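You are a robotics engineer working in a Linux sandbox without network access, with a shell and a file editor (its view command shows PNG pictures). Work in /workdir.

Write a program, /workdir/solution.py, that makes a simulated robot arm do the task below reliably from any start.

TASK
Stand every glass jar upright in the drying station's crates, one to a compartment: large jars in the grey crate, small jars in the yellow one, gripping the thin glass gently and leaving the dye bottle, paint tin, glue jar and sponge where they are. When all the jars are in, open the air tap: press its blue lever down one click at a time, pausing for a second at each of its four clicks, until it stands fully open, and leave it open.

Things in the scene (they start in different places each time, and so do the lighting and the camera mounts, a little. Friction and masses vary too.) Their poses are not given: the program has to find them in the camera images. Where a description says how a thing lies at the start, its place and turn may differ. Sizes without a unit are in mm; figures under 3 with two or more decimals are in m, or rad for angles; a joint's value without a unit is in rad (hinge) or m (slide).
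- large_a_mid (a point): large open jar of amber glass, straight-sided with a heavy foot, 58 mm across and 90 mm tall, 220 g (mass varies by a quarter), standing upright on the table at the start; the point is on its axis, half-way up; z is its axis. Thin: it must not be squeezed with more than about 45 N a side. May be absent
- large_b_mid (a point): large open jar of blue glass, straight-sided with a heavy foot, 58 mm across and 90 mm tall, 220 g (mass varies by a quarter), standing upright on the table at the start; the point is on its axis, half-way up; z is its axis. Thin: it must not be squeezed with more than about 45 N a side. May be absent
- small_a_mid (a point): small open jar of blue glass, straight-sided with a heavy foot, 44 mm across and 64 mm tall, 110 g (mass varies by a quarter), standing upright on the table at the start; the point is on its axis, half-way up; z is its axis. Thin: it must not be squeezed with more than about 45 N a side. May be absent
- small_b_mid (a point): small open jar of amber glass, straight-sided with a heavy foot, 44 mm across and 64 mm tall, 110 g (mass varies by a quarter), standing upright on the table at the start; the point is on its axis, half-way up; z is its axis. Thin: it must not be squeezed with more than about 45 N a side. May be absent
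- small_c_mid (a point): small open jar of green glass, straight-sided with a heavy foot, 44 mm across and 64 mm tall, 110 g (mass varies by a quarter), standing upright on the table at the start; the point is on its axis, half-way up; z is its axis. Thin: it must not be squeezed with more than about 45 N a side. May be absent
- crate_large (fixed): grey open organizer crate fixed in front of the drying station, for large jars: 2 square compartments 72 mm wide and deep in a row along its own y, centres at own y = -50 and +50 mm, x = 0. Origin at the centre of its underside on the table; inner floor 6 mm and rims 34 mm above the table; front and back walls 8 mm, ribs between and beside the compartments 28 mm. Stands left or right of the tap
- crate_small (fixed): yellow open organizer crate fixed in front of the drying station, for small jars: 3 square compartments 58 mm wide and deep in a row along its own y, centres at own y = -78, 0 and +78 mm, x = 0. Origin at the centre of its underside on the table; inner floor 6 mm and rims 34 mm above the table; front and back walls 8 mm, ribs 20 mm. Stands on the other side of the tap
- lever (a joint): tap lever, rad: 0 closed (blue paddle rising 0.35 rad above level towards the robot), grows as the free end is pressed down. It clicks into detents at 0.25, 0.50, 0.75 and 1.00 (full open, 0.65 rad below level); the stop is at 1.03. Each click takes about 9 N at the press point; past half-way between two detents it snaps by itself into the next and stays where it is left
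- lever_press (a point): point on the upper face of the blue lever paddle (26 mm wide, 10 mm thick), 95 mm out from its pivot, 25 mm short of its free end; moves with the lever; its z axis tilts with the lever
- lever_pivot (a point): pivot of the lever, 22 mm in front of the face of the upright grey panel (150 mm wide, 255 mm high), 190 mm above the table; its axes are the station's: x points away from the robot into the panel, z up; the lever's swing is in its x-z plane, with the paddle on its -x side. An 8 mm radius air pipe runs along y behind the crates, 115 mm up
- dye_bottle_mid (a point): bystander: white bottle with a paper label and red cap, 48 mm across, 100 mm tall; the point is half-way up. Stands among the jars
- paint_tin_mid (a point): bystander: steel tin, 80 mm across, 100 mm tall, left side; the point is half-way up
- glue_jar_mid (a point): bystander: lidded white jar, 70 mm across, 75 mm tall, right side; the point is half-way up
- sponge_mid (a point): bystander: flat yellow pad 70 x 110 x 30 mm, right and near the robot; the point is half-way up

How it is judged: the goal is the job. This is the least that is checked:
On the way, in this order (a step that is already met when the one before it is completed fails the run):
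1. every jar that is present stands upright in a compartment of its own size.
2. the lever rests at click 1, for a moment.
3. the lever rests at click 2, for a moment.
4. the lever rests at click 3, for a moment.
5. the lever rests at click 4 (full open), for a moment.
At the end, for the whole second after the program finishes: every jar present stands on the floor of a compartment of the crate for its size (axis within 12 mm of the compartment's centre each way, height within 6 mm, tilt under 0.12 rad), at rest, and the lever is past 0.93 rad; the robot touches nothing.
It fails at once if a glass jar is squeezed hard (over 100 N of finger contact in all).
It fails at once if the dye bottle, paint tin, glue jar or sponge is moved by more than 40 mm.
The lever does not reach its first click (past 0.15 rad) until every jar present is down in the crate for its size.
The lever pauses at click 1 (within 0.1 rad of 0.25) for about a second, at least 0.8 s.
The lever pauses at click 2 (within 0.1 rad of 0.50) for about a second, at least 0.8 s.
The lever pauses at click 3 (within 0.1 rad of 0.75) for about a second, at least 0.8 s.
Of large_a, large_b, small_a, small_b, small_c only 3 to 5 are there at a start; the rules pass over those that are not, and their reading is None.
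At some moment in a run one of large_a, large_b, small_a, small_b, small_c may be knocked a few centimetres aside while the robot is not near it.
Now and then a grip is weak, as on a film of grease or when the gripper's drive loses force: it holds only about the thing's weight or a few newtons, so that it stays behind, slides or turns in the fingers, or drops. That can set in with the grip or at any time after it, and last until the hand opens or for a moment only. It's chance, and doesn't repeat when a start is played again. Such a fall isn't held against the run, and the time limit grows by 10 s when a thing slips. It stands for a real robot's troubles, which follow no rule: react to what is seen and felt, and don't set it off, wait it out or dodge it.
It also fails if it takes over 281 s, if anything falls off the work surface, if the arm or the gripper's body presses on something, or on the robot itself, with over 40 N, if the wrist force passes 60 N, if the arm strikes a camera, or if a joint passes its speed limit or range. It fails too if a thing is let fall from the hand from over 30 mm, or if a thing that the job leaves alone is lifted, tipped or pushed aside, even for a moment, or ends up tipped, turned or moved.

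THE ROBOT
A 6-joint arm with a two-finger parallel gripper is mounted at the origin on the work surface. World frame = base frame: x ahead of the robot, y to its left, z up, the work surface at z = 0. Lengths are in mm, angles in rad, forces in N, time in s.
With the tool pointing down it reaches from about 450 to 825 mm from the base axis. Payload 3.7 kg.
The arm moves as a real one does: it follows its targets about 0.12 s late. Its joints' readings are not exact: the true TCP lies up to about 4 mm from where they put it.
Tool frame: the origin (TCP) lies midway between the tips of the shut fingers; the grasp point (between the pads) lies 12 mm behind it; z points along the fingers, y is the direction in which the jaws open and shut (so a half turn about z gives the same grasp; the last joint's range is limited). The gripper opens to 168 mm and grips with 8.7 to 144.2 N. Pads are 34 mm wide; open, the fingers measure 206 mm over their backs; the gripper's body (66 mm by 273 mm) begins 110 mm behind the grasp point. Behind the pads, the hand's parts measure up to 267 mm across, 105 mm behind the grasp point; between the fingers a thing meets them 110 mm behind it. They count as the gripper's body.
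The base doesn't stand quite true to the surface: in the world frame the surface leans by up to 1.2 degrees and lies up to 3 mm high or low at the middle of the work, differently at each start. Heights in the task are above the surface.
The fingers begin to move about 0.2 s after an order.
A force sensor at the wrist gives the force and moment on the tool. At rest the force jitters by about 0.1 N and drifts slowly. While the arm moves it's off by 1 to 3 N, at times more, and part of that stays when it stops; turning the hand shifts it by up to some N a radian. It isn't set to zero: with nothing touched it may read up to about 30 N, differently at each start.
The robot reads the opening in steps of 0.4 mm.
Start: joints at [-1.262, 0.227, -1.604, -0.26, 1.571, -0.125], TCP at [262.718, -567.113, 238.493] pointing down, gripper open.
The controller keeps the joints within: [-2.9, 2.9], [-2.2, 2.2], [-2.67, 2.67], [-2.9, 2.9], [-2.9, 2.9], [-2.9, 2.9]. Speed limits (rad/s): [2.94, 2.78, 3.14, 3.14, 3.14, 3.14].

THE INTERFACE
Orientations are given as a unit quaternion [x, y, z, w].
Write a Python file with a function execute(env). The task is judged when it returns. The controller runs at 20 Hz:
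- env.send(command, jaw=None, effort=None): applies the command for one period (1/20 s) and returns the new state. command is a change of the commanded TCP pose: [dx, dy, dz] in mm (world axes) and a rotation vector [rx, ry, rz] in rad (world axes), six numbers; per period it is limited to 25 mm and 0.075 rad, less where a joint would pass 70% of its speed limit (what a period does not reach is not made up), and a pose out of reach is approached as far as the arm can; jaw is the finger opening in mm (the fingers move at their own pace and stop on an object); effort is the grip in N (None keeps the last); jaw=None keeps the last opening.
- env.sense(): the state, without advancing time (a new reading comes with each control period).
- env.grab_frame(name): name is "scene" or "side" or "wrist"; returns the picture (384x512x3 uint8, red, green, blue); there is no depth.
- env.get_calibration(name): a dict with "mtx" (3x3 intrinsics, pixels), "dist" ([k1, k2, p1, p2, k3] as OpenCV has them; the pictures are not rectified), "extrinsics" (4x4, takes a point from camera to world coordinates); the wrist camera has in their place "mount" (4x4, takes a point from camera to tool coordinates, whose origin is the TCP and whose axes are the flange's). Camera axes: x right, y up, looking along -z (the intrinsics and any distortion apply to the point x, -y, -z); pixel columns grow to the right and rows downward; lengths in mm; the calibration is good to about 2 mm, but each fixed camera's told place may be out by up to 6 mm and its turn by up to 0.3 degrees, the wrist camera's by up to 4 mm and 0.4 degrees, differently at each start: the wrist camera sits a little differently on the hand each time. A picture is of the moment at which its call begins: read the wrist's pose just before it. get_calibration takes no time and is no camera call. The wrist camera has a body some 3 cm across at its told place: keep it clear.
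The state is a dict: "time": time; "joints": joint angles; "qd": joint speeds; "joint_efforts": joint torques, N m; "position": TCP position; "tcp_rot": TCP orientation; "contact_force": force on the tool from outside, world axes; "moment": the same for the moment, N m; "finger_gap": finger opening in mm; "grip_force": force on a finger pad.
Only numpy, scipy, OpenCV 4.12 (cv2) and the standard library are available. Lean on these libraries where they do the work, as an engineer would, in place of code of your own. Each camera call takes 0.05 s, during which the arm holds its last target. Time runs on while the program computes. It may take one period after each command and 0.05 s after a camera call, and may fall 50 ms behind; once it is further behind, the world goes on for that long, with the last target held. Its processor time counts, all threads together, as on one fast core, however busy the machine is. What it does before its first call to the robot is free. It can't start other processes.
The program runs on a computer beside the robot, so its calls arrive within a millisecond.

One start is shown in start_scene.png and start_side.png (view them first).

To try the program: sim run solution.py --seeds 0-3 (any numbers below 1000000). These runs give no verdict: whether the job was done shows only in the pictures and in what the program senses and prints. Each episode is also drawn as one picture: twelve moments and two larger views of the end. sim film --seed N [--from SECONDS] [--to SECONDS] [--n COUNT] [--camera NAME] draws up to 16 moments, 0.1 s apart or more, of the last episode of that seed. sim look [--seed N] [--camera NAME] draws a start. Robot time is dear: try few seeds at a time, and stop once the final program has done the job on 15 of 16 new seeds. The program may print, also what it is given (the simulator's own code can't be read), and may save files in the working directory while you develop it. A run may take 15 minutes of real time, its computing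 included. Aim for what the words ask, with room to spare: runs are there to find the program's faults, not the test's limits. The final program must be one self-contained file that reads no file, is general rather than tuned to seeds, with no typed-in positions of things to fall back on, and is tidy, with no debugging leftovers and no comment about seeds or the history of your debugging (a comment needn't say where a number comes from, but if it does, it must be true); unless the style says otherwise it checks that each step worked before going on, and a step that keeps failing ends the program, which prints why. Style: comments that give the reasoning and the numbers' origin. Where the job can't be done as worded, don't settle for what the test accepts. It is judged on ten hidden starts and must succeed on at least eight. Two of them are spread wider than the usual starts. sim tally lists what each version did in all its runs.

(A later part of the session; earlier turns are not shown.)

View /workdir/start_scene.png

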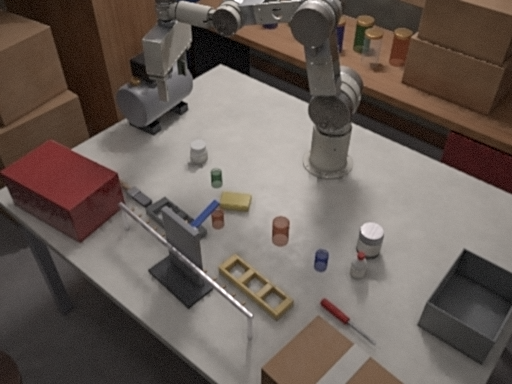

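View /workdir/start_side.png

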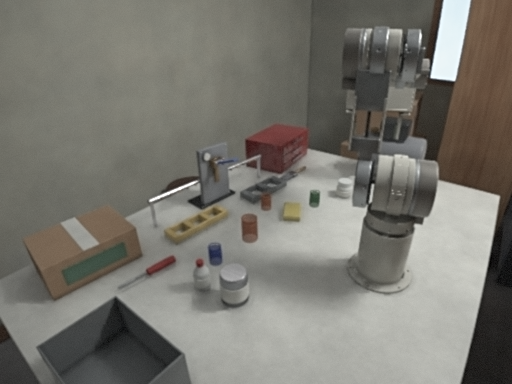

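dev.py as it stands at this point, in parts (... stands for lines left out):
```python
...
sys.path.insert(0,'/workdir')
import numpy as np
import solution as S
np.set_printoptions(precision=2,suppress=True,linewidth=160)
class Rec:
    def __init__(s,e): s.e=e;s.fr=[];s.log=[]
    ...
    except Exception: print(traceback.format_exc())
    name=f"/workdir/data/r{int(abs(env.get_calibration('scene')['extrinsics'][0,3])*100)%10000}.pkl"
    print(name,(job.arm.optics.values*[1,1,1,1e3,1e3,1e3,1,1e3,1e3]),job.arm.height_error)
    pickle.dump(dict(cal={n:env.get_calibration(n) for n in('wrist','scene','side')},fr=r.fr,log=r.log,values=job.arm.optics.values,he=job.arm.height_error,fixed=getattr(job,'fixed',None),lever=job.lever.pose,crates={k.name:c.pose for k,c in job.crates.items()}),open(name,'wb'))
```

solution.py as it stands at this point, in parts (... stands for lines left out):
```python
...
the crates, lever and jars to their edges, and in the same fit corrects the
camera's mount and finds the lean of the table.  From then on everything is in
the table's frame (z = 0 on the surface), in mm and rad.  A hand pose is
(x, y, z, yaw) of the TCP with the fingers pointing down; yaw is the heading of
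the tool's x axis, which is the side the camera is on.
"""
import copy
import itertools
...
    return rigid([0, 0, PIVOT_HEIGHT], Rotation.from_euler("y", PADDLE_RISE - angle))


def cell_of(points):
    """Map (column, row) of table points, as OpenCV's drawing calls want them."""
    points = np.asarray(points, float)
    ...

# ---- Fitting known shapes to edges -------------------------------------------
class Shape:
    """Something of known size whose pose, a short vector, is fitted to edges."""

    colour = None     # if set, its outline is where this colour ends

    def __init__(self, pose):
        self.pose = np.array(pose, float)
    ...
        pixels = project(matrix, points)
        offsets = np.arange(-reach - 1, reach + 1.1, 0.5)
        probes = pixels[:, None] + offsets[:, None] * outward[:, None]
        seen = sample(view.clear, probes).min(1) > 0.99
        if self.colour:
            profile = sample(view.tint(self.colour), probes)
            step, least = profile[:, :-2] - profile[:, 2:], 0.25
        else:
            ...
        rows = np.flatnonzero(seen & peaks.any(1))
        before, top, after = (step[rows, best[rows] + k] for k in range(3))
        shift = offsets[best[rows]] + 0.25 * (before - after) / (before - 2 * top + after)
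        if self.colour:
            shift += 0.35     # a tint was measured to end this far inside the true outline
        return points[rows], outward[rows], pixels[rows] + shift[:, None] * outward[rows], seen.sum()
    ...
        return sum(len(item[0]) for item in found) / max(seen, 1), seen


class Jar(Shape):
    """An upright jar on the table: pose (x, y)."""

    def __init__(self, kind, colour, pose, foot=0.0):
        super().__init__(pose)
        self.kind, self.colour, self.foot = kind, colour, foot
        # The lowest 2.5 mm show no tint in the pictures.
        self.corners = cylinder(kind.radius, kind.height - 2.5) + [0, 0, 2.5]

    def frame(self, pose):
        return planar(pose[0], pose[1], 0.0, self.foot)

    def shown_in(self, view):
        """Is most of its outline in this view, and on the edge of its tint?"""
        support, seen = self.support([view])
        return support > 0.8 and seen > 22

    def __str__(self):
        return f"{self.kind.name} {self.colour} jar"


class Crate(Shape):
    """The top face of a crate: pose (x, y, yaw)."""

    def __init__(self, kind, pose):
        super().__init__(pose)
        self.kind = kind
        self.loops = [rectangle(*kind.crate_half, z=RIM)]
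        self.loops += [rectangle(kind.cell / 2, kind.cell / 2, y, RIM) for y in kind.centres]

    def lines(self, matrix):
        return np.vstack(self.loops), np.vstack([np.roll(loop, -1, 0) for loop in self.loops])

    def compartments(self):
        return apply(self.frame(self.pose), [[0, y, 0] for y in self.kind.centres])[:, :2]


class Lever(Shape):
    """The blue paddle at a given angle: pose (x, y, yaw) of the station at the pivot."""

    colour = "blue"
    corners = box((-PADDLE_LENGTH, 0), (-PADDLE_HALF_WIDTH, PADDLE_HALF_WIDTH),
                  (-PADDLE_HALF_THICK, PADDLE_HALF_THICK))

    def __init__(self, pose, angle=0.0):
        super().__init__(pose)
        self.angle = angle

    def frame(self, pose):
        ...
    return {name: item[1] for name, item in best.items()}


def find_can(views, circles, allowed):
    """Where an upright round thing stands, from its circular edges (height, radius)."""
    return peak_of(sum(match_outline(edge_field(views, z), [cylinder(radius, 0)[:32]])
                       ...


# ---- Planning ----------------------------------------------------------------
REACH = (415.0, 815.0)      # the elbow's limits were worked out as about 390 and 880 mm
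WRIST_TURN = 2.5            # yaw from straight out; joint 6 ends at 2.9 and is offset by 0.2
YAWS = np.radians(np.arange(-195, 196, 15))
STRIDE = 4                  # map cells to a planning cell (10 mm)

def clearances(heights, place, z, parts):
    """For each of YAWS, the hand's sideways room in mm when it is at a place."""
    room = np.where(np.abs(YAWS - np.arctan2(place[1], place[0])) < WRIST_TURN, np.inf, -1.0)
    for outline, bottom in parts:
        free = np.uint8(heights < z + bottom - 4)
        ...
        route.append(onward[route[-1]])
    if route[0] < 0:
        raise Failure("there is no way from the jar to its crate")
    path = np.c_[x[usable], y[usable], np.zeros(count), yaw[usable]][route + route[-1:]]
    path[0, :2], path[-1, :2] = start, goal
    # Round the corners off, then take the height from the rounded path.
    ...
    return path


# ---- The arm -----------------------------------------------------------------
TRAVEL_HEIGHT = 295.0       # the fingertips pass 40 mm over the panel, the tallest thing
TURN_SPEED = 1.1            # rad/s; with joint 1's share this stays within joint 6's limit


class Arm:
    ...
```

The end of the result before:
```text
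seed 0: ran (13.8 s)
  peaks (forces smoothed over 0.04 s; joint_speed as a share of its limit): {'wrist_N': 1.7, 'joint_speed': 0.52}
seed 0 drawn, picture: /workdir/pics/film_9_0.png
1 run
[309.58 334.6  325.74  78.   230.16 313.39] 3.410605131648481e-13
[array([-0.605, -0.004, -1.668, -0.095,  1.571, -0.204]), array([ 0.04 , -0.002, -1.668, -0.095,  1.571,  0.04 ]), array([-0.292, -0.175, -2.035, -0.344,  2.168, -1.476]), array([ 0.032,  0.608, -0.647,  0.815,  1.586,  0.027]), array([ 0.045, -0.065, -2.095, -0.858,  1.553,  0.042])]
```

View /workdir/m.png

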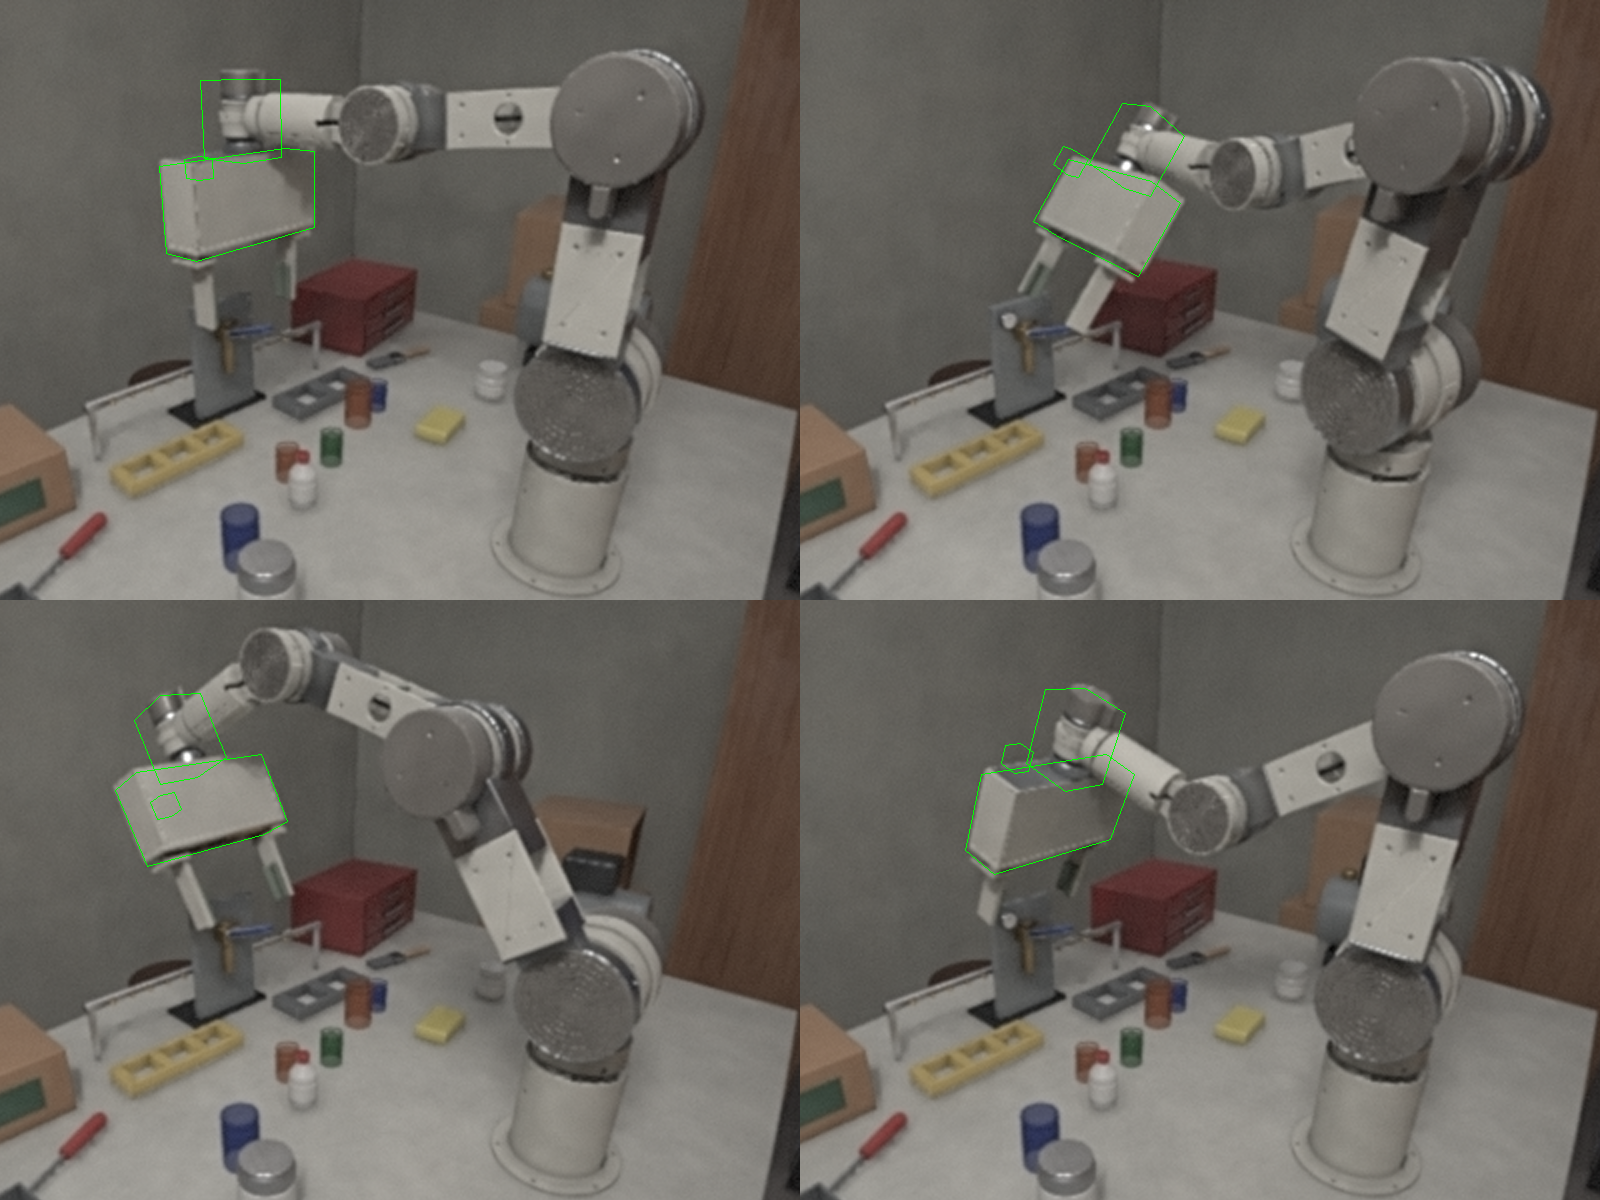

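```bash
cd /workdir; python3 - <<'E'
s=open('solution.py').read()
s=s.replace('''(x, y, z, yaw) of the TCP with the fingers pointing down; yaw is the heading of
the tool's x axis, which is the side the camera is on.
''','''(x, y, z, yaw, tilt) of the TCP.  Yaw is the heading of the tool's x axis, the
side the camera is on; tilt swings the fingers from straight down towards that
heading, so the jaws always stay level.

Each jar is looked at afresh, gripped from above and carried low, round the
other things, while the camera watches it in the fingers.  A jar that cannot be
gripped from above (under the lever, or fallen over) is first stood on free
table with a tilted hand.  The tap is opened only once every jar has been seen
in its compartment.
''')
s=s.replace('''def cell_of(points):''','''def hand_axes(poses):
    """Tool -> table rotations of hand poses."""
    poses = np.asarray(poses, float)
    angles = np.stack([poses[..., 3], -poses[..., 4], np.full(poses.shape[:-1], np.pi)], -1)
    return Rotation.from_euler("ZYX", angles)


def bearing_of(point):
    return np.arctan2(point[1], point[0])


def cell_of(points):''')
s=s.replace('''    """Something of known size whose pose, a short vector, is fitted to edges."""

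    colour = None     # if set, its outline is where this colour ends
''','''    """Something of known size whose pose, a short vector, is fitted to edges."""

    tint = None     # if set, its outline is where this colour ends; otherwise any edge will do
''').replace("        if self.colour:\n","        if self.tint:\n").replace("view.tint(self.colour)","view.tint(self.tint)").replace('    colour = "blue"\n','    tint = "blue"\n')
s=s.replace('''        seen = sample(view.clear, probes).min(1) > 0.99
''','''        seen = (sample(view.clear, probes).min(1) > 0.99) & (apply(matrix, points)[:, 2] > 0)
''')
a=s.index("class Jar(Shape)");b=s.index("class Crate(Shape)")
s=s[:a]+'''class Jar(Shape):
    """An upright jar: pose (x, y).  Its own frame is on the axis, at the foot."""

    def __init__(self, kind, colour, pose, foot=0.0):
        super().__init__(pose)
        self.kind, self.colour, self.tint, self.foot = kind, colour, colour, foot
        self.name = f"{kind.name} {colour} jar"
        # The lowest 2.5 mm show no tint in the pictures.
        self.corners = cylinder(kind.radius, kind.height - 2.5) + [0, 0, 2.5]

    def frame(self, pose):
        return planar(pose[0], pose[1], 0.0, self.foot)

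    def body(self):
        return apply(self.frame(self.pose), self.corners)

    def shown_in(self, view):
        """Is much of its outline in this view, and nearly all of that on an edge?"""
        support, seen = self.support([view])
        return support > 0.8 and seen > 22

    def mouth_depth(self, views, height):
        """The depth of colour round the wall at a height; it is greatest at the thick lip."""
        ring = apply(self.frame(self.pose), cylinder(self.kind.radius - 2, 0)[:32] + [0, 0, height])
        return sum(sample(view.saturation * view.tint(self.colour) * view.clear,
                          project(view.matrix, ring)[None]).mean() for view in views)


class Tumbled(Jar):
    """A jar lying or leaning anyhow: pose (x, y, z) of its middle and a level rotation vector."""

    def frame(self, pose):
        return rigid(pose[:3], Rotation.from_rotvec([*pose[3:], 0])) @ planar(0, 0, 0, -self.kind.height / 2)


class Mouth(Shape):
    """The level rim of a jar, which is all of it that shows in a crate: pose (x, y, z)."""

    def __init__(self, kind, pose):
        super().__init__(pose)
        self.corners = cylinder(kind.radius, 0)[:32]

    def frame(self, pose):
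        return planar(pose[0], pose[1], 0.0, pose[2])


'''+s[b:]
s=s.replace("str(jar)","jar.name")
s=s.replace('''def find_can(''','''def stands_in(jar, place, views):
    """Is this jar's rim seen over the middle of a compartment, as high as if it stood on the floor?"""
    expected = np.array([*place, FLOOR + jar.kind.height])
    mouths = [Mouth(jar.kind, expected + [dx, dy, 0]) for dx in (-4, 0, 4) for dy in (-4, 0, 4)]
    views = [view for view in views if mouths[4].support([view])[1] > 20]
    if len(views) < 2:
        return False
    mouth = max(mouths, key=lambda mouth: mouth.support(views)[0])
    fit([mouth], views, (2, 1.5))
    error = np.abs(mouth.pose - expected)
    depth = Jar(jar.kind, jar.colour, mouth.pose[:2], FLOOR).mouth_depth(views, jar.kind.height) / len(views)
    if DEBUG: print("   mouth", jar.name, mouth.pose - expected, mouth.support(views), depth)
    # It has 7 mm of play each way; on the crate's top it would be 28 mm too high.
    return mouth.support(views)[0] > 0.7 and depth > 0.1 and error[:2].max() < 11 and error[2] < 12


def find_tumbled(jar, views, allowed):
    """The pose of a jar that does not stand on the table, or None."""
    kind = jar.kind
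    share, count = pooled(views, lambda view: view.tint(jar.colour), (20, 45))
    place, value = peak_of(cv2.GaussianBlur(share * (count > 1.5), (0, 0), 5) * allowed)
    if value < 0.25:
        return None
    turns = np.radians(np.arange(0, 360, 30))
    starts = [(kind.height / 2 + z, 0, 0) for z in (FLOOR, RIM)]
    starts += [(kind.height / 2 + 15, 0.6, turn) for turn in turns[::2]]
    starts += [(kind.radius + z, np.pi / 2, turn) for turn in turns[:6] for z in (0, RIM)]
    trials = [Tumbled(kind, jar.colour, [*place, z, lean * np.cos(turn), lean * np.sin(turn)])
              for z, lean, turn in starts]
    views = sorted(views, key=lambda view: -trials[0].support([view])[1])[:4]
    for trial in trials:
        fit([trial], views, (10, 5, 2))
    best = max(trials, key=lambda trial: trial.support(views)[0])
    if DEBUG: print("   tumbled", best.pose, best.support(views), best.mouth_depth(views, 2), best.mouth_depth(views, kind.height - 2))
    if best.support(views)[0] < 0.5:
        return None
    # The outline is the same either way round, but the lip marks the open end.
    lean = np.linalg.norm(best.pose[3:])
    if lean > 0.9 and best.mouth_depth(views, 2) > best.mouth_depth(views, kind.height - 2):
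        best.pose[3:] *= 1 - np.pi / lean
    return best


def find_can(''')
s=s.replace("np.arctan2(place[1], place[0])","bearing_of(place)")
s=s.replace('''REACH = (415.0, 815.0)      # the elbow's limits were worked out as about 390 and 880 mm
''','''TRAVEL_HEIGHT = 295.0       # the fingertips pass 40 mm over the panel, the tallest thing
NEAREST = 415.0             # to the base; the elbow's limit works out at about 390 mm
''').replace("REACH[0]","NEAREST")
s=s.replace("np.zeros(count), yaw[usable]][route","np.zeros(count), yaw[usable], np.zeros(count)][route")
s=s[:s.index("# ---- The arm")]
s+='''def in_reach(poses):
    """Can the arm take all these hand poses, well clear of its limits and of itself?

    The link lengths were fitted to joint and TCP readings.
    """
    axes = hand_axes(poses).as_matrix()
    wrist = poses[:, :3] - 313.4 * axes[:, :, 2]
    turn = np.arctan2(wrist[:, 1], wrist[:, 0]) - np.arcsin(78 / np.hypot(*wrist.T[:2]).clip(78))
    out = np.c_[np.cos(turn), np.sin(turn), 0 * turn]
    link = np.cross(axes[:, :, 2], np.cross([0, 0, 1], out))
    sine = np.linalg.norm(link, axis=1)                # of joint 5, singular at 0
    link /= sine[:, None]
    joint4 = wrist - 230.2 * link - [0, 0, 309.6]      # from the shoulder
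    ahead = (joint4 * out).sum(1)
    span = np.hypot(ahead, joint4[:, 2])               # the elbow allows 155 to 660
    return bool(np.all((span > 168) & (span < 630) & (ahead > np.where(joint4[:, 2] < 60, 140, 60))
                       & (sine > 0.45) & ((link * axes[:, :, 0]).sum(1) > np.cos(2.7))))


def through(*poses):
    """Poses about 15 mm or 0.1 rad apart, in straight lines through the given ones."""
    legs = [np.linspace(a, b, 2 + int(np.max(np.abs(np.subtract(b, a)) / [15, 15, 15, 0.1, 0.1])))
            for a, b in zip(poses, poses[1:])]
    return np.vstack(legs)


class Space:
    """Distances to the obstacles in three dimensions, for moves with a tilted hand."""

    SIZE = 2 * CELL

    def __init__(self, heights, paddle):
        solid = ndimage.maximum_filter(heights, 2)[::2, ::2, None] > np.arange(0, 320, self.SIZE) + 1
        self.origin = np.array([MAP_X[0], MAP_Y[0], 0])
        solid[self.index(paddle, solid.shape)] = True
        self.distance = ndimage.distance_transform_edt(~solid, self.SIZE)

    def index(self, points, shape):
        cells = np.rint((points.reshape(-1, 3) - self.origin) / self.SIZE).astype(int)
        return tuple(cells.clip(0, np.array(shape) - 1).T)

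    def room(self, poses, points):
        """The least distance of points on the tool from anything, over all the poses.

        The table's height is known better than the rest, so nearness to it counts less.
        """
        points = points @ hand_axes(poses).as_matrix().transpose(0, 2, 1) + poses[:, None, :3]
        return min(self.distance[self.index(points, self.distance.shape)].min() - self.SIZE / 2,
                   4 * (points[..., 2].min() - 2))


def skin(xs, ys, zs, spacing):
    """Points all over the faces of a box."""
    points = box(*(np.linspace(*span, 2 + int(abs(span[1] - span[0]) / spacing)) for span in (xs, ys, zs)))
    return points[((points == points.min(0)) | (points == points.max(0))).any(1)]


def hand_skin(gap):
    """Points on the hand in the tool's frame; the far ends were measured in pictures."""
    fingers = [skin((-PAD_HALF_WIDTH, PAD_HALF_WIDTH), side * (gap / 2 + np.array([0, FINGER_THICK])), (0, -117), 12)
               for side in (-1, 1)]
    return np.vstack(fingers + [skin((-33, 33), (-137, 137), (-117, -245), 14),      # body
                                skin((78, 114), (-23, 13), (-203, -239), 12),        # camera
                                skin((-45, 45), (-45, 45), (-245, -360), 23)])       # wrist


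def plan_restand(space, jar, spots, opening):
    """How to stand a jar on one of the spots, with the hand tilted as need be.

    The jaws close across the jar's lean, so tilting the hand by that lean sets
    it upright.  Returns the paths in to the jar, across and out again, or None.
    """
    frame, kind = jar.frame(jar.pose), jar.kind
    axis = frame[:3, 2]
    lean = np.arccos(axis[2].clip(-1, 1))
    hold = 0.67 * kind.height
    open_hand, shut_hand = hand_skin(opening), hand_skin(2 * kind.radius)

    def pose_at(point, yaw, tilt):
        # The jar's axis crosses the pads 6 mm behind the fingertips.
        return np.r_[point + hand_axes([0, 0, 0, yaw, tilt]).apply([0, 0, 6]), yaw, tilt]

    def way_in(pose):
        """The roomiest way down from travel height that ends along the fingers."""
        options = [(-np.inf, None)]
        for run in (60, 120, 180):
            back = np.r_[pose[:3] - hand_axes(pose).apply([0, 0, run]), pose[3:]]
            path = through([*back[:2], TRAVEL_HEIGHT, back[3], 0], [*back[:2], TRAVEL_HEIGHT, *back[3:]], back, pose)
            if in_reach(path):
                options.append((space.room(path, open_hand), path))
        return max(options, key=lambda option: option[0])

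    sides = ([(yaw, 0.0) for yaw in YAWS] if lean < 0.08 else
             [(bearing_of(axis) + half * np.pi, lean * (-1) ** half) for half in range(-2, 3)])
    grips = []
    for (yaw, swing), tilt in itertools.product(sides, np.radians(np.arange(-60, 61, 7.5))):
        pick = pose_at(apply(frame, [0, 0, hold]), yaw, tilt)
        if (abs(tilt + swing) < 1.06 and abs(yaw - bearing_of(pick)) < 2.9
                and in_reach(pick[None]) and space.room(pick[None], open_hand) > 2):
            room, path = way_in(pick)
            grips.append((min(room, 20) - 10 * max(abs(tilt), abs(tilt + swing)), room, path, swing))
    grips.sort(key=lambda grip: -grip[0])

    for wanted in (12, 7, 2):
        for _, _, approach, swing in [grip for grip in grips if grip[1] >= wanted][:8]:
            pick = approach[-1]
            glass = hand_axes(pick).inv().apply(jar.body()[::2] - pick[:3])
            # The jar may start against something; it must only get no closer.
            slack = min(space.room(pick[None] + [0, 0, 12, 0, 0], glass), wanted)
            for spot, turn in itertools.product(spots, (0, 0.5, -0.5, 1, -1, 1.6, -1.6, 2.2, -2.2)):
                put = pose_at([*spot, hold], pick[3] + turn, pick[4] + swing)
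                if not in_reach(put[None]) or space.room(put[None], open_hand) < wanted:
                    continue
                for lift in (12, 50, 115):
                    top = max(pick[2], put[2]) + lift
                    across = through([*pick[:2], top, *pick[3:]], [*put[:2], top, *put[3:]])
                    whole = np.vstack([through(pick, across[0]), across, through(across[-1], put)])
                    if (in_reach(whole) and space.room(across, glass) >= max(slack, 0)
                            and space.room(whole, shut_hand) >= wanted):
                        room, retreat = way_in(put)
                        if room >= wanted:
                            return approach, across, retreat[::-1]
                        break
    return None


# ---- The arm -----------------------------------------------------------------
TURN_SPEED, TILT_SPEED = 1.1, 0.5       # rad/s; these keep the joints under 70 % of their limits
BLEND = 9       # periods to speed up or slow down: one swing of the arm's sway, which cancels it


class Arm:
    """Smooth, force-guarded moves in the table's frame."""

    def __init__(self, env):
        self.env, self.optics = env, Optics(env.get_calibration("wrist"))
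        self.state = env.sense()
        self.height_error = 0.0       # how much higher things are to the touch than to the camera
        self.target = self.tool()
        self.pose = np.array([*self.target[:3, 3], bearing_of(self.target[:, 0]), 0.0])

    @property
    def force(self):
        return self.state["contact_force"]

    def tool(self):
        return rigid(self.state["position"], Rotation.from_quat(self.state["tcp_rot"]))

    def position(self):
        """Where the TCP is now; it trails the commanded pose."""
        return apply(np.linalg.inv(self.optics.table), self.state["position"]) - [0, 0, self.height_error]

    def step(self, pose, **grip):
        self.pose = np.array(pose, float)
        goal = self.optics.table @ rigid(self.pose[:3] + [0, 0, self.height_error], hand_axes(pose))
        turn = Rotation.from_matrix(goal[:3, :3] @ self.target[:3, :3].T).as_rotvec()
        self.state = self.env.send(np.r_[goal[:3, 3] - self.target[:3, 3], turn], **grip)
        self.target = goal

    def wait(self, seconds):
        for _ in range(round(seconds / PERIOD)):
            self.step(self.pose)

    def settle(self):
        """Wait for rest, and make up for any part of a move that the controller dropped."""
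        speeds = []
        while len(speeds) < 3 or (max(speeds[-3:]) > 0.015 and len(speeds) < 20):
            self.step(self.pose)
            speeds.append(np.abs(self.state["qd"]).max())
        error = np.abs(self.tool() - self.target)
        if error[:3, 3].max() > 4 or error[:3, :3].max() > 0.02:
            if DEBUG: print("   resync", error[:3, 3])
            self.target = self.tool()
            self.wait(0.5)

    def follow(self, path, speed, limit=25.0, stop=None):
        """Run through the poses.  Returns False if it stopped short, because the
        wrist force changed by over `limit` N or because stop() said so."""
        path = np.vstack([self.pose, path])
        rates = [speed, speed, speed, TURN_SPEED, TILT_SPEED]
        times = np.r_[0, np.cumsum(np.linalg.norm(np.diff(path, axis=0) / rates, axis=1) + 1e-9)]
        count = int(times[-1] / PERIOD) + 1
        start = self.force
        for share in np.convolve(np.ones(count), np.ones(BLEND)).cumsum() / (count * BLEND):
            self.step([np.interp(share * times[-1], times, column) for column in path.T])
            if np.linalg.norm(self.force - start) > limit:
                # The target has run on ahead of the hand: take it back at once.
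                self.step([*self.position(), *self.pose[3:]])
                return False
            if stop and stop():
                return False
        return True

    def move_to_height(self, z, speed=250.0, limit=25.0):
        return self.follow([[*self.pose[:2], z, *self.pose[3:]]], speed, limit)

    def rise(self, z=TRAVEL_HEIGHT):
        """Straight up, which is free wherever the planner let the hand go down."""
        if self.pose[2] < z - 1 and not self.move_to_height(z, 300.0, limit=35.0):
            raise Failure("the hand caught on something on its way up")

    def travel(self, x, y, yaw):
        """Go up and over everything, in an arc about the base so as to stay in reach."""
        self.rise()
        radius = np.linspace(np.hypot(*self.pose[:2]), np.hypot(x, y), 20)
        bearing = np.linspace(bearing_of(self.pose), bearing_of((x, y)), 20)
        path = np.linspace([0, 0, TRAVEL_HEIGHT, *self.pose[3:]], [0, 0, TRAVEL_HEIGHT, yaw, 0], 20)
        path[:, 0], path[:, 1] = radius * np.cos(bearing), radius * np.sin(bearing)
        if not self.follow(path, 400.0):
            raise Failure("the hand met something where nothing should be")

    def feel_down(self, z, speed):
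        """Creep down towards z; returns the height of a touch, or None.

        4 N is above the sensor's error at these speeds.
        """
        return None if self.move_to_height(z, speed, limit=4.0) else self.pose[2]

    def jaws(self, gap, effort=None, wait=True):
        """Order an opening and, if told to, wait until the fingers have stopped."""
        self.step(self.pose, jaw=gap, effort=effort)
        gaps = []
        while wait and len(gaps) < 80 and (len(gaps) < 9 or np.ptp(gaps[-4:]) > 0.5):
            self.step(self.pose)
            gaps.append(self.state["finger_gap"])

    def snap(self):
        self.state = self.env.sense()
        return View(self.optics, self.env.grab_frame("wrist"), self.tool(), self.state["finger_gap"])

    def look(self):
        self.settle()
        return self.snap()


# A third of what the glass takes.  It still carries a large jar several times
# over, and lets a jar slide in the fingers long before the wrist is overloaded.
GRIP_FORCE = 15.0


class Grip:
    """Closes the fingers on a jar, and tells from then on whether it stays put in them."""

    def __init__(self, arm, jar):
        self.arm, self.width = arm, 2 * jar.kind.radius
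        arm.jaws(0.0, GRIP_FORCE)
        self.first = arm.snap()
        self.jar = copy.deepcopy(jar)
        fit([self.jar], [self.first], (5, 2))
        self.jar.tint = None          # over the yellow crate the glass changes hue
        self.support = self.jar.support([self.first])[0]
        self.centred = np.linalg.norm(self.jar.pose[:2] - jar.pose[:2]) < 5
        self.slipped, self.periods = False, 0

    @property
    def empty(self):
        return self.arm.state["finger_gap"] < self.width - 8

    def check(self):
        """True while all is well.  The camera rides on the hand, so a firmly
        held jar keeps its outline in the picture; a 5 mm slide loses it."""
        if not self.slipped:
            view = self.arm.snap()
            view.world_to_tool = self.first.world_to_tool
            support = self.jar.support([view])[0]
            if DEBUG and support < 0.85: print("   held", self.arm.state["time"], support, self.support, self.arm.state["finger_gap"], self.arm.state["grip_force"])
            self.slipped = abs(self.arm.state["finger_gap"] - self.width) > 4 or support < 0.6 * self.support
        return not self.slipped

    def watch(self):
        """For every period of a move: feels the fingers, and looks four times a second."""
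        self.periods += 1
        self.slipped |= self.empty or self.arm.state["grip_force"] < GRIP_FORCE / 3
        return self.check() if self.periods % 4 == 0 else not self.slipped


# ---- The job -----------------------------------------------------------------
JAW_ROOM = 11.0             # between each open finger and the jar
LEAST_ROOM = 8.0            # round the hand for a grip from above; twice the error of the map
CARRY_HEIGHT = RIM + 12     # of a jar's foot: just over the crates
# The fingertips take the top 30 mm of a jar.  They then clear the crate's rim,
# and they pass over a jar that has dropped out instead of dragging it.
GRIP_DEPTH = 30.0
TRIES = 5                   # at one jar


class Job:
    def __init__(self, env):
        self.arm = Arm(env)
        self.loose, self.placed = {}, {}      # jars by name, where they were last known
        self.fresh = set()                    # names of those seen since the last grip

    def say(self, text):
        print(f"{self.arm.state['time']:6.1f} s  {text}")

    # -- The survey

    def sweep(self, radius, degrees):
        views = []
        for bearing in np.radians(degrees):
            self.arm.travel(radius * np.cos(bearing), radius * np.sin(bearing), bearing)
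            views.append(self.arm.look())
        return views

    def survey(self):
        """Find everything, and calibrate the camera and the table's height."""
        arm = self.arm
        views = self.sweep(670, range(-55, 56, 22)) + self.sweep(520, range(57, -58, -19))
        field = edge_field(views, RIM)
        small = find_crate(SMALL, field, True)
        large = find_crate(LARGE, field, distance_from(small.pose) > 250)
        self.crates = {SMALL: small, LARGE: large}
        self.lever = find_lever(views, small.pose[2])
        fixtures = [small, large, self.lever]
        fit(fixtures, views, (8, 5, 3), arm.optics)
        self.open_table = ((cv2.dilate(self.map_station(paddle=False), np.ones((9, 9))) == 0)
                           & (distance_from((0, 0)) < 850))
        self.loose = find_jars([self.past_station(view) for view in views], self.open_table)

        # Seen with the hand turned both ways and from near, the crates tell an
        # error of the mount apart from an error of their own places.
        for crate in sorted((small, large), key=lambda crate: crate.pose[1]):
            side = np.sign(crate.pose[1] - self.lever.pose[1])
            arm.travel(*crate.pose[:2], crate.pose[2] + side * np.radians(105))
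            views.append(arm.look())
            arm.move_to_height(170)
            views.append(arm.look())
        fit(fixtures + list(self.loose.values()), views, (3, 2, 2), arm.optics)
        if min(shape.support(views)[0] for shape in fixtures) < 0.5:
            raise Failure("the crates and the lever do not match their descriptions")
        self.bystanders = self.map_bystanders([self.past_station(view) for view in views])
        self.touch(crate)
        self.say("found: " + ", ".join(self.loose))

    def touch(self, crate):
        """The camera cannot tell how far the fingertips reach, so feel for a crate's rib."""
        arm = self.arm
        arm.jaws(0.0, GRIP_FORCE)
        rib = np.mean(self.compartments(crate.kind)[:2], 0)
        arm.follow([[*rib, 120, *arm.pose[3:]], [*rib, RIM + 12, *arm.pose[3:]]], 150.0, limit=8.0)
        arm.settle()
        touch = arm.feel_down(RIM - 12, 6.0)      # slowly: the contact stiffens by 30 N a mm
        if touch is None:
            raise Failure("the crate's rim is not at the height at which it was seen")
        arm.height_error = touch - RIM
        arm.pose[2] = RIM
        self.withdraw()

    def map_station(self, paddle=True):
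        heights = np.zeros((len(MAP_X), len(MAP_Y)), np.uint8)
        # Sizes that the task does not give were measured in wrist pictures.
        parts = [((-18, 22), (-45, 45), 235),        # valve
                 ((5, 45), (-76, 76), 255),          # panel and gauge
                 ((28, 60), (-320, 320), 124),       # pipe and nozzles
                 ((-116, 0), (-15, 15), 238)]        # paddle
        for xs, ys, top in parts if paddle else parts[:-1]:
            raise_to(heights, apply(planar(*self.lever.pose), box(xs, ys, (0,))), top)
        for crate in self.crates.values():
            raise_to(heights, apply(planar(*crate.pose), crate.loops[0]), RIM)
        return heights

    def map_bystanders(self, views):
        station = self.map_station()
        heights = carve_clutter(views) * (cv2.dilate(station, np.ones((13, 13))) == 0)
        taken = np.maximum(station, heights)
        for jar in self.loose.values():
            raise_to(taken, jar.body(), 1)
        bottle = find_dye_bottle(views, self.open_table)
        allowed = (ndimage.distance_transform_edt(taken == 0, CELL) > 25) & (distance_from(bottle) > 55)
        # Lids and bases as (height, radius); the lids were measured in the pictures.
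        tin = find_can(views, ((100, 35), (5, 39)), allowed & (MAP_Y > 0))
        glue = find_can(views, ((75, 29), (5, 33)), allowed & (MAP_Y < 0))
        for place, radius, height in ((bottle, 24, 100), (tin, 40, 100), (glue, 35, 75)):
            heights[distance_from(place) < radius + 3] = height + 3
        return heights

    def obstacles(self, but, paddle=True):
        """The height map of everything except one jar."""
        heights = np.maximum(self.map_station(paddle), self.bystanders)
        for jar in [*self.loose.values(), *self.placed.values()]:
            if jar.name != but.name:
                raise_to(heights, jar.body(), jar.body()[:, 2].max())
        return heights

    def past_station(self, view):
        """The view without the paddle, which is blue like the glass, and without the panel."""
        paddle = apply(self.lever.frame(self.lever.pose), box((-124, 0), (-16, 16), (-8, 8)))
        panel = apply(planar(*self.lever.pose), box((0, 45), (-78, 78), (0, 258)))
        return view.without(paddle).without(panel)

    # -- Keeping track of the jars

    def compartments(self, kind):
        """The empty ones, furthest from the tap first, as the hand has most room there."""
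        empty = [place for place in self.crates[kind].compartments()
                 if all(np.linalg.norm(place - jar.pose) > 30 for jar in self.placed.values())]
        return sorted(empty, key=lambda place: -np.linalg.norm(place - self.lever.pose[:2]))

    def look_over(self, place):
        """Look down on a place, and follow any jar in view that has been knocked aside."""
        place = place * np.clip(np.hypot(*place), 450, 780) / np.hypot(*place)
        self.arm.travel(*place, bearing_of(place))
        view = self.past_station(self.arm.look())
        for name, jar in self.loose.items():
            if name in self.fresh or not jar.support([view])[1]:
                continue
            near = self.open_table & (distance_from(jar.pose) < 150)
            for match in jars_in(view, near, [jar.colour]):
                if match.name == name:
                    moved = np.linalg.norm(match.pose - jar.pose[:2])
                    if moved > 10:
                        self.say(f"the {name} is {moved:.0f} mm from where it was")
                    self.loose[name] = match
                    self.fresh.add(name)
        return view

    def locate(self, name):
        """Where and how a jar stands now; None if that is in a compartment of its size."""
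        place, views = self.loose[name].pose[:2], []
        self.fresh.discard(name)
        # From the sides the camera sees under the lever and behind its neighbours.
        for offset in ((0, 0), (-30, 130), (-30, -130), (90, 0)):
            views.append(self.look_over(place + offset))
            if name in self.fresh:
                return self.loose[name]
        jar = self.loose[name]
        for compartment in self.compartments(jar.kind):
            if stands_in(jar, compartment, views):
                self.count_in(jar, compartment)
                return None
        for anywhere in (False, True):
            if anywhere:
                views = [self.past_station(view) for view in self.sweep(580, range(-60, 61, 15))]
            found = find_jars(views, self.open_table).get(name)
            if not found:
                for other in [*self.loose.values(), *self.placed.values()]:
                    if other.colour == jar.colour and other is not jar:
                        views = [view.without(other.body()) for view in views]
                found = find_tumbled(jar, views, (self.bystanders <= 40) & (anywhere | (distance_from(place) < 250)))
            if found:
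                self.loose[name] = found
                return found
        raise Failure(f"the {name} is nowhere to be seen")

    def count_in(self, jar, compartment):
        self.placed[jar.name] = Jar(jar.kind, jar.colour, compartment, FLOOR)
        del self.loose[jar.name]
        self.say(f"the {jar.name} stands in its crate")

    def all_in(self):
        """A last look round.  Any jar that is not where it should be becomes loose again."""
        degrees = np.sign(self.arm.pose[1] + 1e-6) * np.linspace(45, -45, 7)
        views = [self.past_station(view) for view in self.sweep(570, degrees)]
        self.loose = find_jars(views, self.open_table)
        for name, jar in list(self.placed.items()):
            if name in self.loose or not stands_in(jar, jar.pose, views):
                self.loose.setdefault(name, Jar(jar.kind, jar.colour, jar.pose))
                del self.placed[name]
        return not self.loose

    # -- Moving the jars

    def withdraw(self):
        """Rise clear of the jars, then open wide so that the camera can see."""
        self.arm.rise(140)
        self.arm.jaws(FULL_GAP, wait=False)

    def room_from_above(self, jar):
        """For each of YAWS, the room round the open hand when it grips this jar from above."""
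        if isinstance(jar, Tumbled):
            return np.zeros(len(YAWS))
        return clearances(self.obstacles(jar), jar.pose, jar.foot + jar.kind.height - GRIP_DEPTH,
                          hand_parts(2 * (jar.kind.radius + JAW_ROOM)))

    def transfer(self, jar):
        """One try at taking an upright jar from the table to a compartment."""
        arm, kind = self.arm, jar.kind
        height, opening = kind.height - GRIP_DEPTH, 2 * (kind.radius + JAW_ROOM)
        goal, heights = self.compartments(kind)[0], self.obstacles(jar)
        arm.jaws(opening, wait=False)
        path = plan_carry(heights, hand_parts(2 * kind.radius, jar, height), CARRY_HEIGHT + height,
                          jar.pose, self.room_from_above(jar),
                          goal, self.room_from_above(Jar(kind, jar.colour, goal, FLOOR)))
        if DEBUG: print("   plan", jar.name, jar.pose, path[[0, -1], 3], np.interp(path[0, 3], YAWS, self.room_from_above(jar)), path[:, 2].max() - height)
        arm.travel(*jar.pose, path[0, 3])
        arm.move_to_height(135)
        view = self.past_station(arm.look())
        fit([jar], [view], (4, 2))
        if jar.support([view])[0] < 0.5:
            return f"the {jar.name} is no longer under the hand"
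        if not arm.follow([[*jar.pose, z, *arm.pose[3:]] for z in (120, height)], 110.0, limit=8.0):
            return f"the fingers met something beside the {jar.name}"
        arm.settle()

        # A short first lift shows whether the jar comes along, before it has far to fall.
        grip = Grip(arm, jar)
        if grip.centred and grip.check():
            arm.move_to_height(height + 14, 70.0)
            arm.settle()
        if not (grip.centred and grip.check()):
            self.set_down(grip, height, opening)
            return f"the {jar.name} did not come up firmly"

        # After a slip the jar is set down at once, unless there is something
        # under it.  The hand halts short of the crate to look at the jar again.
        apart = ndimage.distance_transform_edt(heights == 0, CELL) - kind.radius

        def gap_to_things(points):
            return apart[tuple(cell_of(points).T[::-1])]

        def slipped_over_table():
            return not grip.watch() and (grip.empty or gap_to_things(arm.pose) > 0 and gap_to_things(arm.position()) > 0)

        gate = max(np.flatnonzero(gap_to_things(path) > 12), default=0)
        arrived = arm.follow([[*arm.pose[:2], *path[0, 2:]]], 100.0, stop=slipped_over_table)
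        for leg, speed in ((path[:gate + 1], 150.0), (path[gate:], 110.0)):
            arrived = arrived and arm.follow(leg, speed, limit=10.0, stop=slipped_over_table)
            if arrived:
                arm.settle()
                grip.check()
                arrived = not slipped_over_table()
        if not arrived:
            self.loose[jar.name] = Jar(kind, jar.colour, arm.position()[:2])
            self.set_down(grip, height + (RIM if gap_to_things(arm.pose) < -kind.radius else 0), opening)
            return f"the {jar.name} slipped or met something on the way"

        self.loose[jar.name] = Jar(kind, jar.colour, goal)
        self.insert(grip, goal, height)
        arm.jaws(opening)
        self.withdraw()
        views = [arm.look()]
        arm.rise()
        views.append(arm.look())
        if not stands_in(jar, goal, views):
            return f"the {jar.name} is not seen standing in its compartment"
        return self.count_in(jar, goal)

    def lower(self, height):
        """Lower the held jar until its foot is felt, which is expected at this TCP height."""
        arm = self.arm
        if arm.pose[2] < height + 9 or arm.move_to_height(height + 8, 55.0, limit=6.0):
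            arm.feel_down(height - 5, 10.0)
        if DEBUG: print("   lowered", arm.pose[2] - height)
        return arm.pose[2] - height

    def set_down(self, grip, height, opening):
        if not grip.empty:
            self.lower(height)
        self.arm.jaws(opening)

    def insert(self, grip, goal, height):
        """Lower the jar to the compartment's floor."""
        arm, above = self.arm, self.arm.pose.copy()
        for offset in ((0, 0), (4, 4), (-4, -4), (4, -4), (-4, 4)):
            if any(offset):
                arm.follow([[*arm.pose[:2], *above[2:]], [*(goal + offset), *above[2:]]], 60.0)
                arm.settle()
            # A jar that has slid down in the fingers meets the floor early.  One
            # that is still firm and stops this high is on the rim: try beside it.
            if self.lower(FLOOR + height) < 14 or not grip.check():
                return
        raise Failure(f"the {grip.jar.name} does not go into its compartment")

    def restand(self, jar):
        """One try at standing a jar where it can be gripped from above."""
        arm, kind = self.arm, jar.kind
        opening = 2 * (kind.radius + JAW_ROOM)
        heights = self.obstacles(jar)
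        radius = distance_from((0, 0))
        good = ((ndimage.distance_transform_edt(heights == 0, CELL) > kind.radius + 22)
                & (ndimage.distance_transform_edt(heights < 140, CELL) > 55)
                & (radius > NEAREST) & (radius < 720) & (MAP_X[:, None] < self.lever.pose[0] - 60))
        spots, distance = [], np.where(good, distance_from(jar.pose), np.inf)
        while len(spots) < 24 and np.isfinite(distance).any():
            spots.append(peak_of(-distance)[0])
            distance[distance_from(spots[-1]) < 25 + 2 * len(spots)] = np.inf
        paddle = apply(self.lever.frame(self.lever.pose), skin((-PADDLE_LENGTH, 0), (-13, 13), (-5, 5), 3))
        plan = plan_restand(Space(self.obstacles(jar, paddle=False), paddle), jar, spots, opening)
        if not plan:
            return f"there is no room to grip the {jar.name}"
        approach, across, retreat = plan
        if DEBUG: print("   restand", jar.pose, approach[-1], across[0], retreat[0])
        arm.jaws(opening, wait=False)
        arm.travel(*approach[0, :2], approach[0, 3])
        if not self.enter(approach):
            return f"the fingers met something beside the {jar.name}"
        grip = Grip(arm, jar)
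        if grip.check():
            arm.move_to_height(arm.pose[2] + 12, 50.0)
            arm.settle()
        if not grip.check():
            self.set_down(grip, approach[-1, 2], opening)
            arm.follow(approach[::-1], 150.0)
            return f"the {jar.name} did not come up firmly"
        if not arm.follow(across, 90.0, limit=15.0):
            raise Failure(f"the {jar.name} met something while being moved clear")
        arm.settle()
        self.set_down(grip, retreat[0, 2], opening)
        self.loose[jar.name] = Jar(kind, jar.colour, retreat[0, :2])
        arm.follow(retreat, 150.0)
        return self.say(f"moved the {jar.name} to free table")

    def enter(self, path):
        """Follow a way in; on meeting anything, go back out by the same way."""
        near = np.argmax(np.linalg.norm(path[:, :3] - path[-1, :3], axis=1) < 70)
        if self.arm.follow(path[:near], 180.0, limit=12.0) and self.arm.follow(path[near:], 70.0, limit=8.0):
            self.arm.settle()
            return True
        here = np.argmin(np.linalg.norm((path - self.arm.pose) * [1, 1, 1, 100, 100], axis=1))
        self.arm.follow(path[max(here - 1, 0)::-1], 150.0)
        return False

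    def crate_jars(self):
        tries = {}

        def turn(jar):
            # Those near their crate go first and clear the way; awkward ones go last.
            return (self.room_from_above(jar).max() < LEAST_ROOM, tries.get(jar.name, 0) // 2,
                    np.linalg.norm(jar.pose[:2] - self.crates[jar.kind].pose[:2]))

        while self.loose or not self.all_in():
            jar = min(self.loose.values(), key=turn)
            tries[jar.name] = tries.get(jar.name, 0) + 1
            if tries[jar.name] > TRIES:
                raise Failure(f"the {jar.name} is not in its crate after {TRIES} tries")
            # The jars that it has to pass may have been knocked, so they get a look too.
            self.fresh.clear()
            low, high = sorted((jar.pose[1], self.compartments(jar.kind)[0][1]))
            for other in list(self.loose.values()):
                if (other.name not in self.fresh and low - 80 < other.pose[1] < high + 80
                        and np.linalg.norm(other.pose[:2] - jar.pose[:2]) > 160):
                    self.look_over(other.pose[:2])
            jar = self.locate(jar.name)
            if jar:
                trouble = self.transfer(jar) if self.room_from_above(jar).max() >= LEAST_ROOM else self.restand(jar)
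                if trouble:
                    self.say(trouble)
                self.withdraw()
        if len(self.placed) < 3:
            raise Failure("there should be at least three jars, and fewer were found")

    # -- The tap

    def on_paddle(self, angle):
        """The hand pose at which the shut fingertips touch the lever at this angle.

        They are centred on the press point and bear with whichever edge is
        uphill.  That edge follows the lever's arc, so nothing has to slide.
        """
        edge = PAD_HALF_WIDTH * np.sign(PADDLE_RISE - angle)
        tip = apply(paddle_frame(angle), [2 - PRESS_RADIUS - edge, 0, PADDLE_HALF_THICK]) + [edge, 0, 0]
        return [*apply(planar(*self.lever.pose), tip), self.lever.pose[2], 0.0]

    def lever_angle(self):
        """Look at the lever from above and from further back; the paddle's outline gives its angle."""
        views = []
        for back in (170, PRESS_RADIUS):
            self.arm.travel(*apply(planar(*self.lever.pose), [-back, 0, 0])[:2], self.lever.pose[2])
            views.append(self.arm.look())
        angles = np.arange(-0.1, 1.2, 0.0125)
        scores = np.array([Lever(self.lever.pose, angle).support(views)[0] for angle in angles])
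        if DEBUG: print("   lever", angles[scores > scores.max() - 0.02], scores.max())
        return angles[scores > scores.max() - 0.02].mean()

    def click(self, angle):
        """Press on to the detent at this angle, let go, and pause."""
        arm, rest, felt = self.arm, self.arm.force, [0.0]

        def clicked():
            """The lever pushed back, and then gave way."""
            peak = int(np.argmax(felt))
            return felt[peak] > 5 and min(felt[peak:]) < 0.5 * felt[peak]

        def feel():
            felt.append(np.linalg.norm(arm.force - rest))

        # The lever is heavily damped: 40 mm/s took 35 N.  It also snaps in
        # sluggishly, so it is followed nearly all the way to the detent.
        stroke = np.linspace(angle - 0.25, angle - 0.025, 10)
        arm.follow([self.on_paddle(part) for part in stroke], 14.0, limit=35.0, stop=feel)
        if not clicked():
            arm.follow([self.on_paddle(angle + 0.04)], 8.0, limit=35.0, stop=lambda: feel() or clicked())
        if DEBUG: print("   click", arm.state["time"], np.round(felt[::2]))
        if not clicked():
            raise Failure(f"the lever did not click at {angle:.2f} rad")
        # With the backing off and the next approach, the lever rests for just over a second.
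        arm.move_to_height(arm.pose[2] + 2, 20.0)
        arm.wait(0.3)

    def open_tap(self):
        arm = self.arm
        for _ in range(3):
            angle = self.lever_angle()
            if angle > 0.93:
                return self.say(f"the tap is fully open ({angle:.2f} rad)")
            clicks = [click for click in CLICKS if click > angle + 0.125] or CLICKS[-1:]
            start = np.add(self.on_paddle(clicks[0] - 0.25), [0, 0, 8, 0, 0])
            arm.jaws(0.0, GRIP_FORCE)
            if not arm.follow([[*start[:2], TRAVEL_HEIGHT, *start[3:]], start], 100.0, limit=8.0):
                raise Failure("the fingers met the lever higher up than it was seen")
            arm.settle()
            for click in clicks:
                self.click(click)
                self.say(f"lever at click {CLICKS.index(click) + 1}")
            arm.wait(0.3)
            arm.rise()
            arm.jaws(FULL_GAP)
        raise Failure("the lever does not stay fully open")

    def run(self):
        self.survey()
        self.crate_jars()
        self.open_tap()


def execute(env):
    job = Job(env)
    try:
        job.run()
    except Failure as reason:
        job.say(f"stopped: {reason}")

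DEBUG = False
'''
open('solution.py','w').write(s)
d=open('dev.py').read().replace("np.set_print","S.DEBUG=True\nnp.set_print").replace("fixed=getattr(job,'fixed',None)","fixed=getattr(job,'bystanders',None)")
open('dev.py','w').write(d)
E
cat > t9.py <<'E'
# offline: restand planning for jars all round the lever, and lying jars
from solution import *
import pickle,time
np.set_printoptions(precision=2,suppress=True,linewidth=160)
class A:
    def jaws(s,*a,**k): raise StopIteration
import solution;solution.DEBUG=True
for px in (600,690):
  j=Job.__new__(Job);j.placed={};j.loose={};j.arm=A();j.lever=Lever([px,-30,-.08]);T=planar(*j.lever.pose)
  j.crates={SMALL:Crate(SMALL,[*apply(T,[-80,195,0])[:2],-.08]),LARGE:Crate(LARGE,[*apply(T,[-80,-189,0])[:2],-.08])}
  j.bystanders=np.zeros((len(MAP_X),len(MAP_Y)),np.uint8)
  J=[Jar(k,'blue',apply(T,[x,y,0])[:2]) for k,x,y in((SMALL,-40,0),(SMALL,-72,10),(LARGE,-72,-30),(SMALL,-120,0),(LARGE,-145,10))]
  if px==690: J+=[Tumbled(SMALL,'blue',[470,100,22,1.57*np.cos(a),1.57*np.sin(a)]) for a in np.arange(0,6.2,.785)]
  for jar in J:
    t=time.time();print(px,j.room_from_above(jar).max())
    try: print(j.restand(jar))
    except StopIteration: pass
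    print('     t',round(time.time()-t,1))
E
OMP_NUM_THREADS=1 python3 t9.py
```

```text
600 0.0
there is no room to grip the small blue jar
     t 0.5
600 0.0
   restand [529.03 -14.28] [530.65 -15.9   37.34  -0.79   0.39] [530.65 -15.9   49.34  -0.79   0.39] [430.65  -4.7   37.34  -1.29   0.39]
     t 0.5
600 0.0
   restand [525.83 -54.15] [528.83 -51.15  56.06  -2.36  -0.79] [528.83 -51.15  68.06  -2.36  -0.79] [433.69 -55.93  56.06  -1.86  -0.79]
     t 0.5
600 0.0
   restand [480.38 -20.41] [482.01 -18.79  37.34  -2.36  -0.39] [482.01 -18.79  49.34  -2.36  -0.39] [428.15 -15.3   37.34  -1.86  -0.39]
     t 0.6
600 0.0
   restand [456.26  -8.44] [457.04  -9.79  54.5   -1.05   0.26] [457.04  -9.79  66.5   -1.05   0.26] [438.28  23.66  54.5   -1.05   0.26]
     t 0.7
690 0.0
there is no room to grip the small blue jar
     t 0.9
690 0.0
   restand [619.03 -14.28] [621.93 -13.5   37.68  -2.88  -0.52] [621.93 -13.5   49.68  -2.88  -0.52] [534.67  32.07  37.68  -2.38  -0.52]
     t 0.6
690 0.0
   restand [615.83 -54.15] [618.43 -52.65  55.1   -2.62  -0.52] [618.43 -52.65  67.1   -2.62  -0.52] [516.56 -29.94  55.1   -2.12  -0.52]
     t 0.7
690 0.0
   restand [570.38 -20.41] [572.01 -18.79  37.34  -2.36  -0.39] [572.01 -18.79  49.34  -2.36  -0.39] [519.12 -15.88  37.34  -2.36  -0.39]
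     t 0.7
690 0.0
   restand [546.26  -8.44] [547.76  -8.04  54.5   -2.88  -0.26] [547.76  -8.04  66.5   -2.88  -0.26] [521.5   -2.1   54.5   -2.88  -0.26]
     t 0.8
690 0.0
there is no room to grip the small blue jar
     t 5.9
690 0.0
there is no room to grip the small blue jar
     t 0.4
690 0.0
there is no room to grip the small blue jar
     t 0.3
690 0.0
   restand [470.   100.    22.    -1.11   1.11] [475.12 105.1   17.25   0.78  -0.65] [475.12 105.1  154.22   0.78  -0.65] [470.73  95.3   39.22  -1.42   0.92]
     t 0.3
690 0.0
   restand [470.   100.    22.    -1.57   0.  ] [470.01 107.23  17.25   1.57  -0.65] [470.01 107.23  51.22   1.57  -0.65] [521.34 134.69  39.22  -0.63   0.92]
     t 0.4
690 0.0
   restand [470.   100.    22.    -1.11  -1.11] [464.9  105.12  17.25  -0.79   0.65] [464.9  105.12 154.22  -0.79   0.65] [484.25 117.8   39.22   1.41  -0.92]
     t 0.4
690 0.0
there is no room to grip the small blue jar
     t 0.3
690 0.0
there is no room to grip the small blue jar
     t 0.3
/workdir/solution.py:612: RuntimeWarning: overflow encountered in multiply
  distance = cv2.distanceTransform(free, cv2.DIST_L2, 5) * CELL
```

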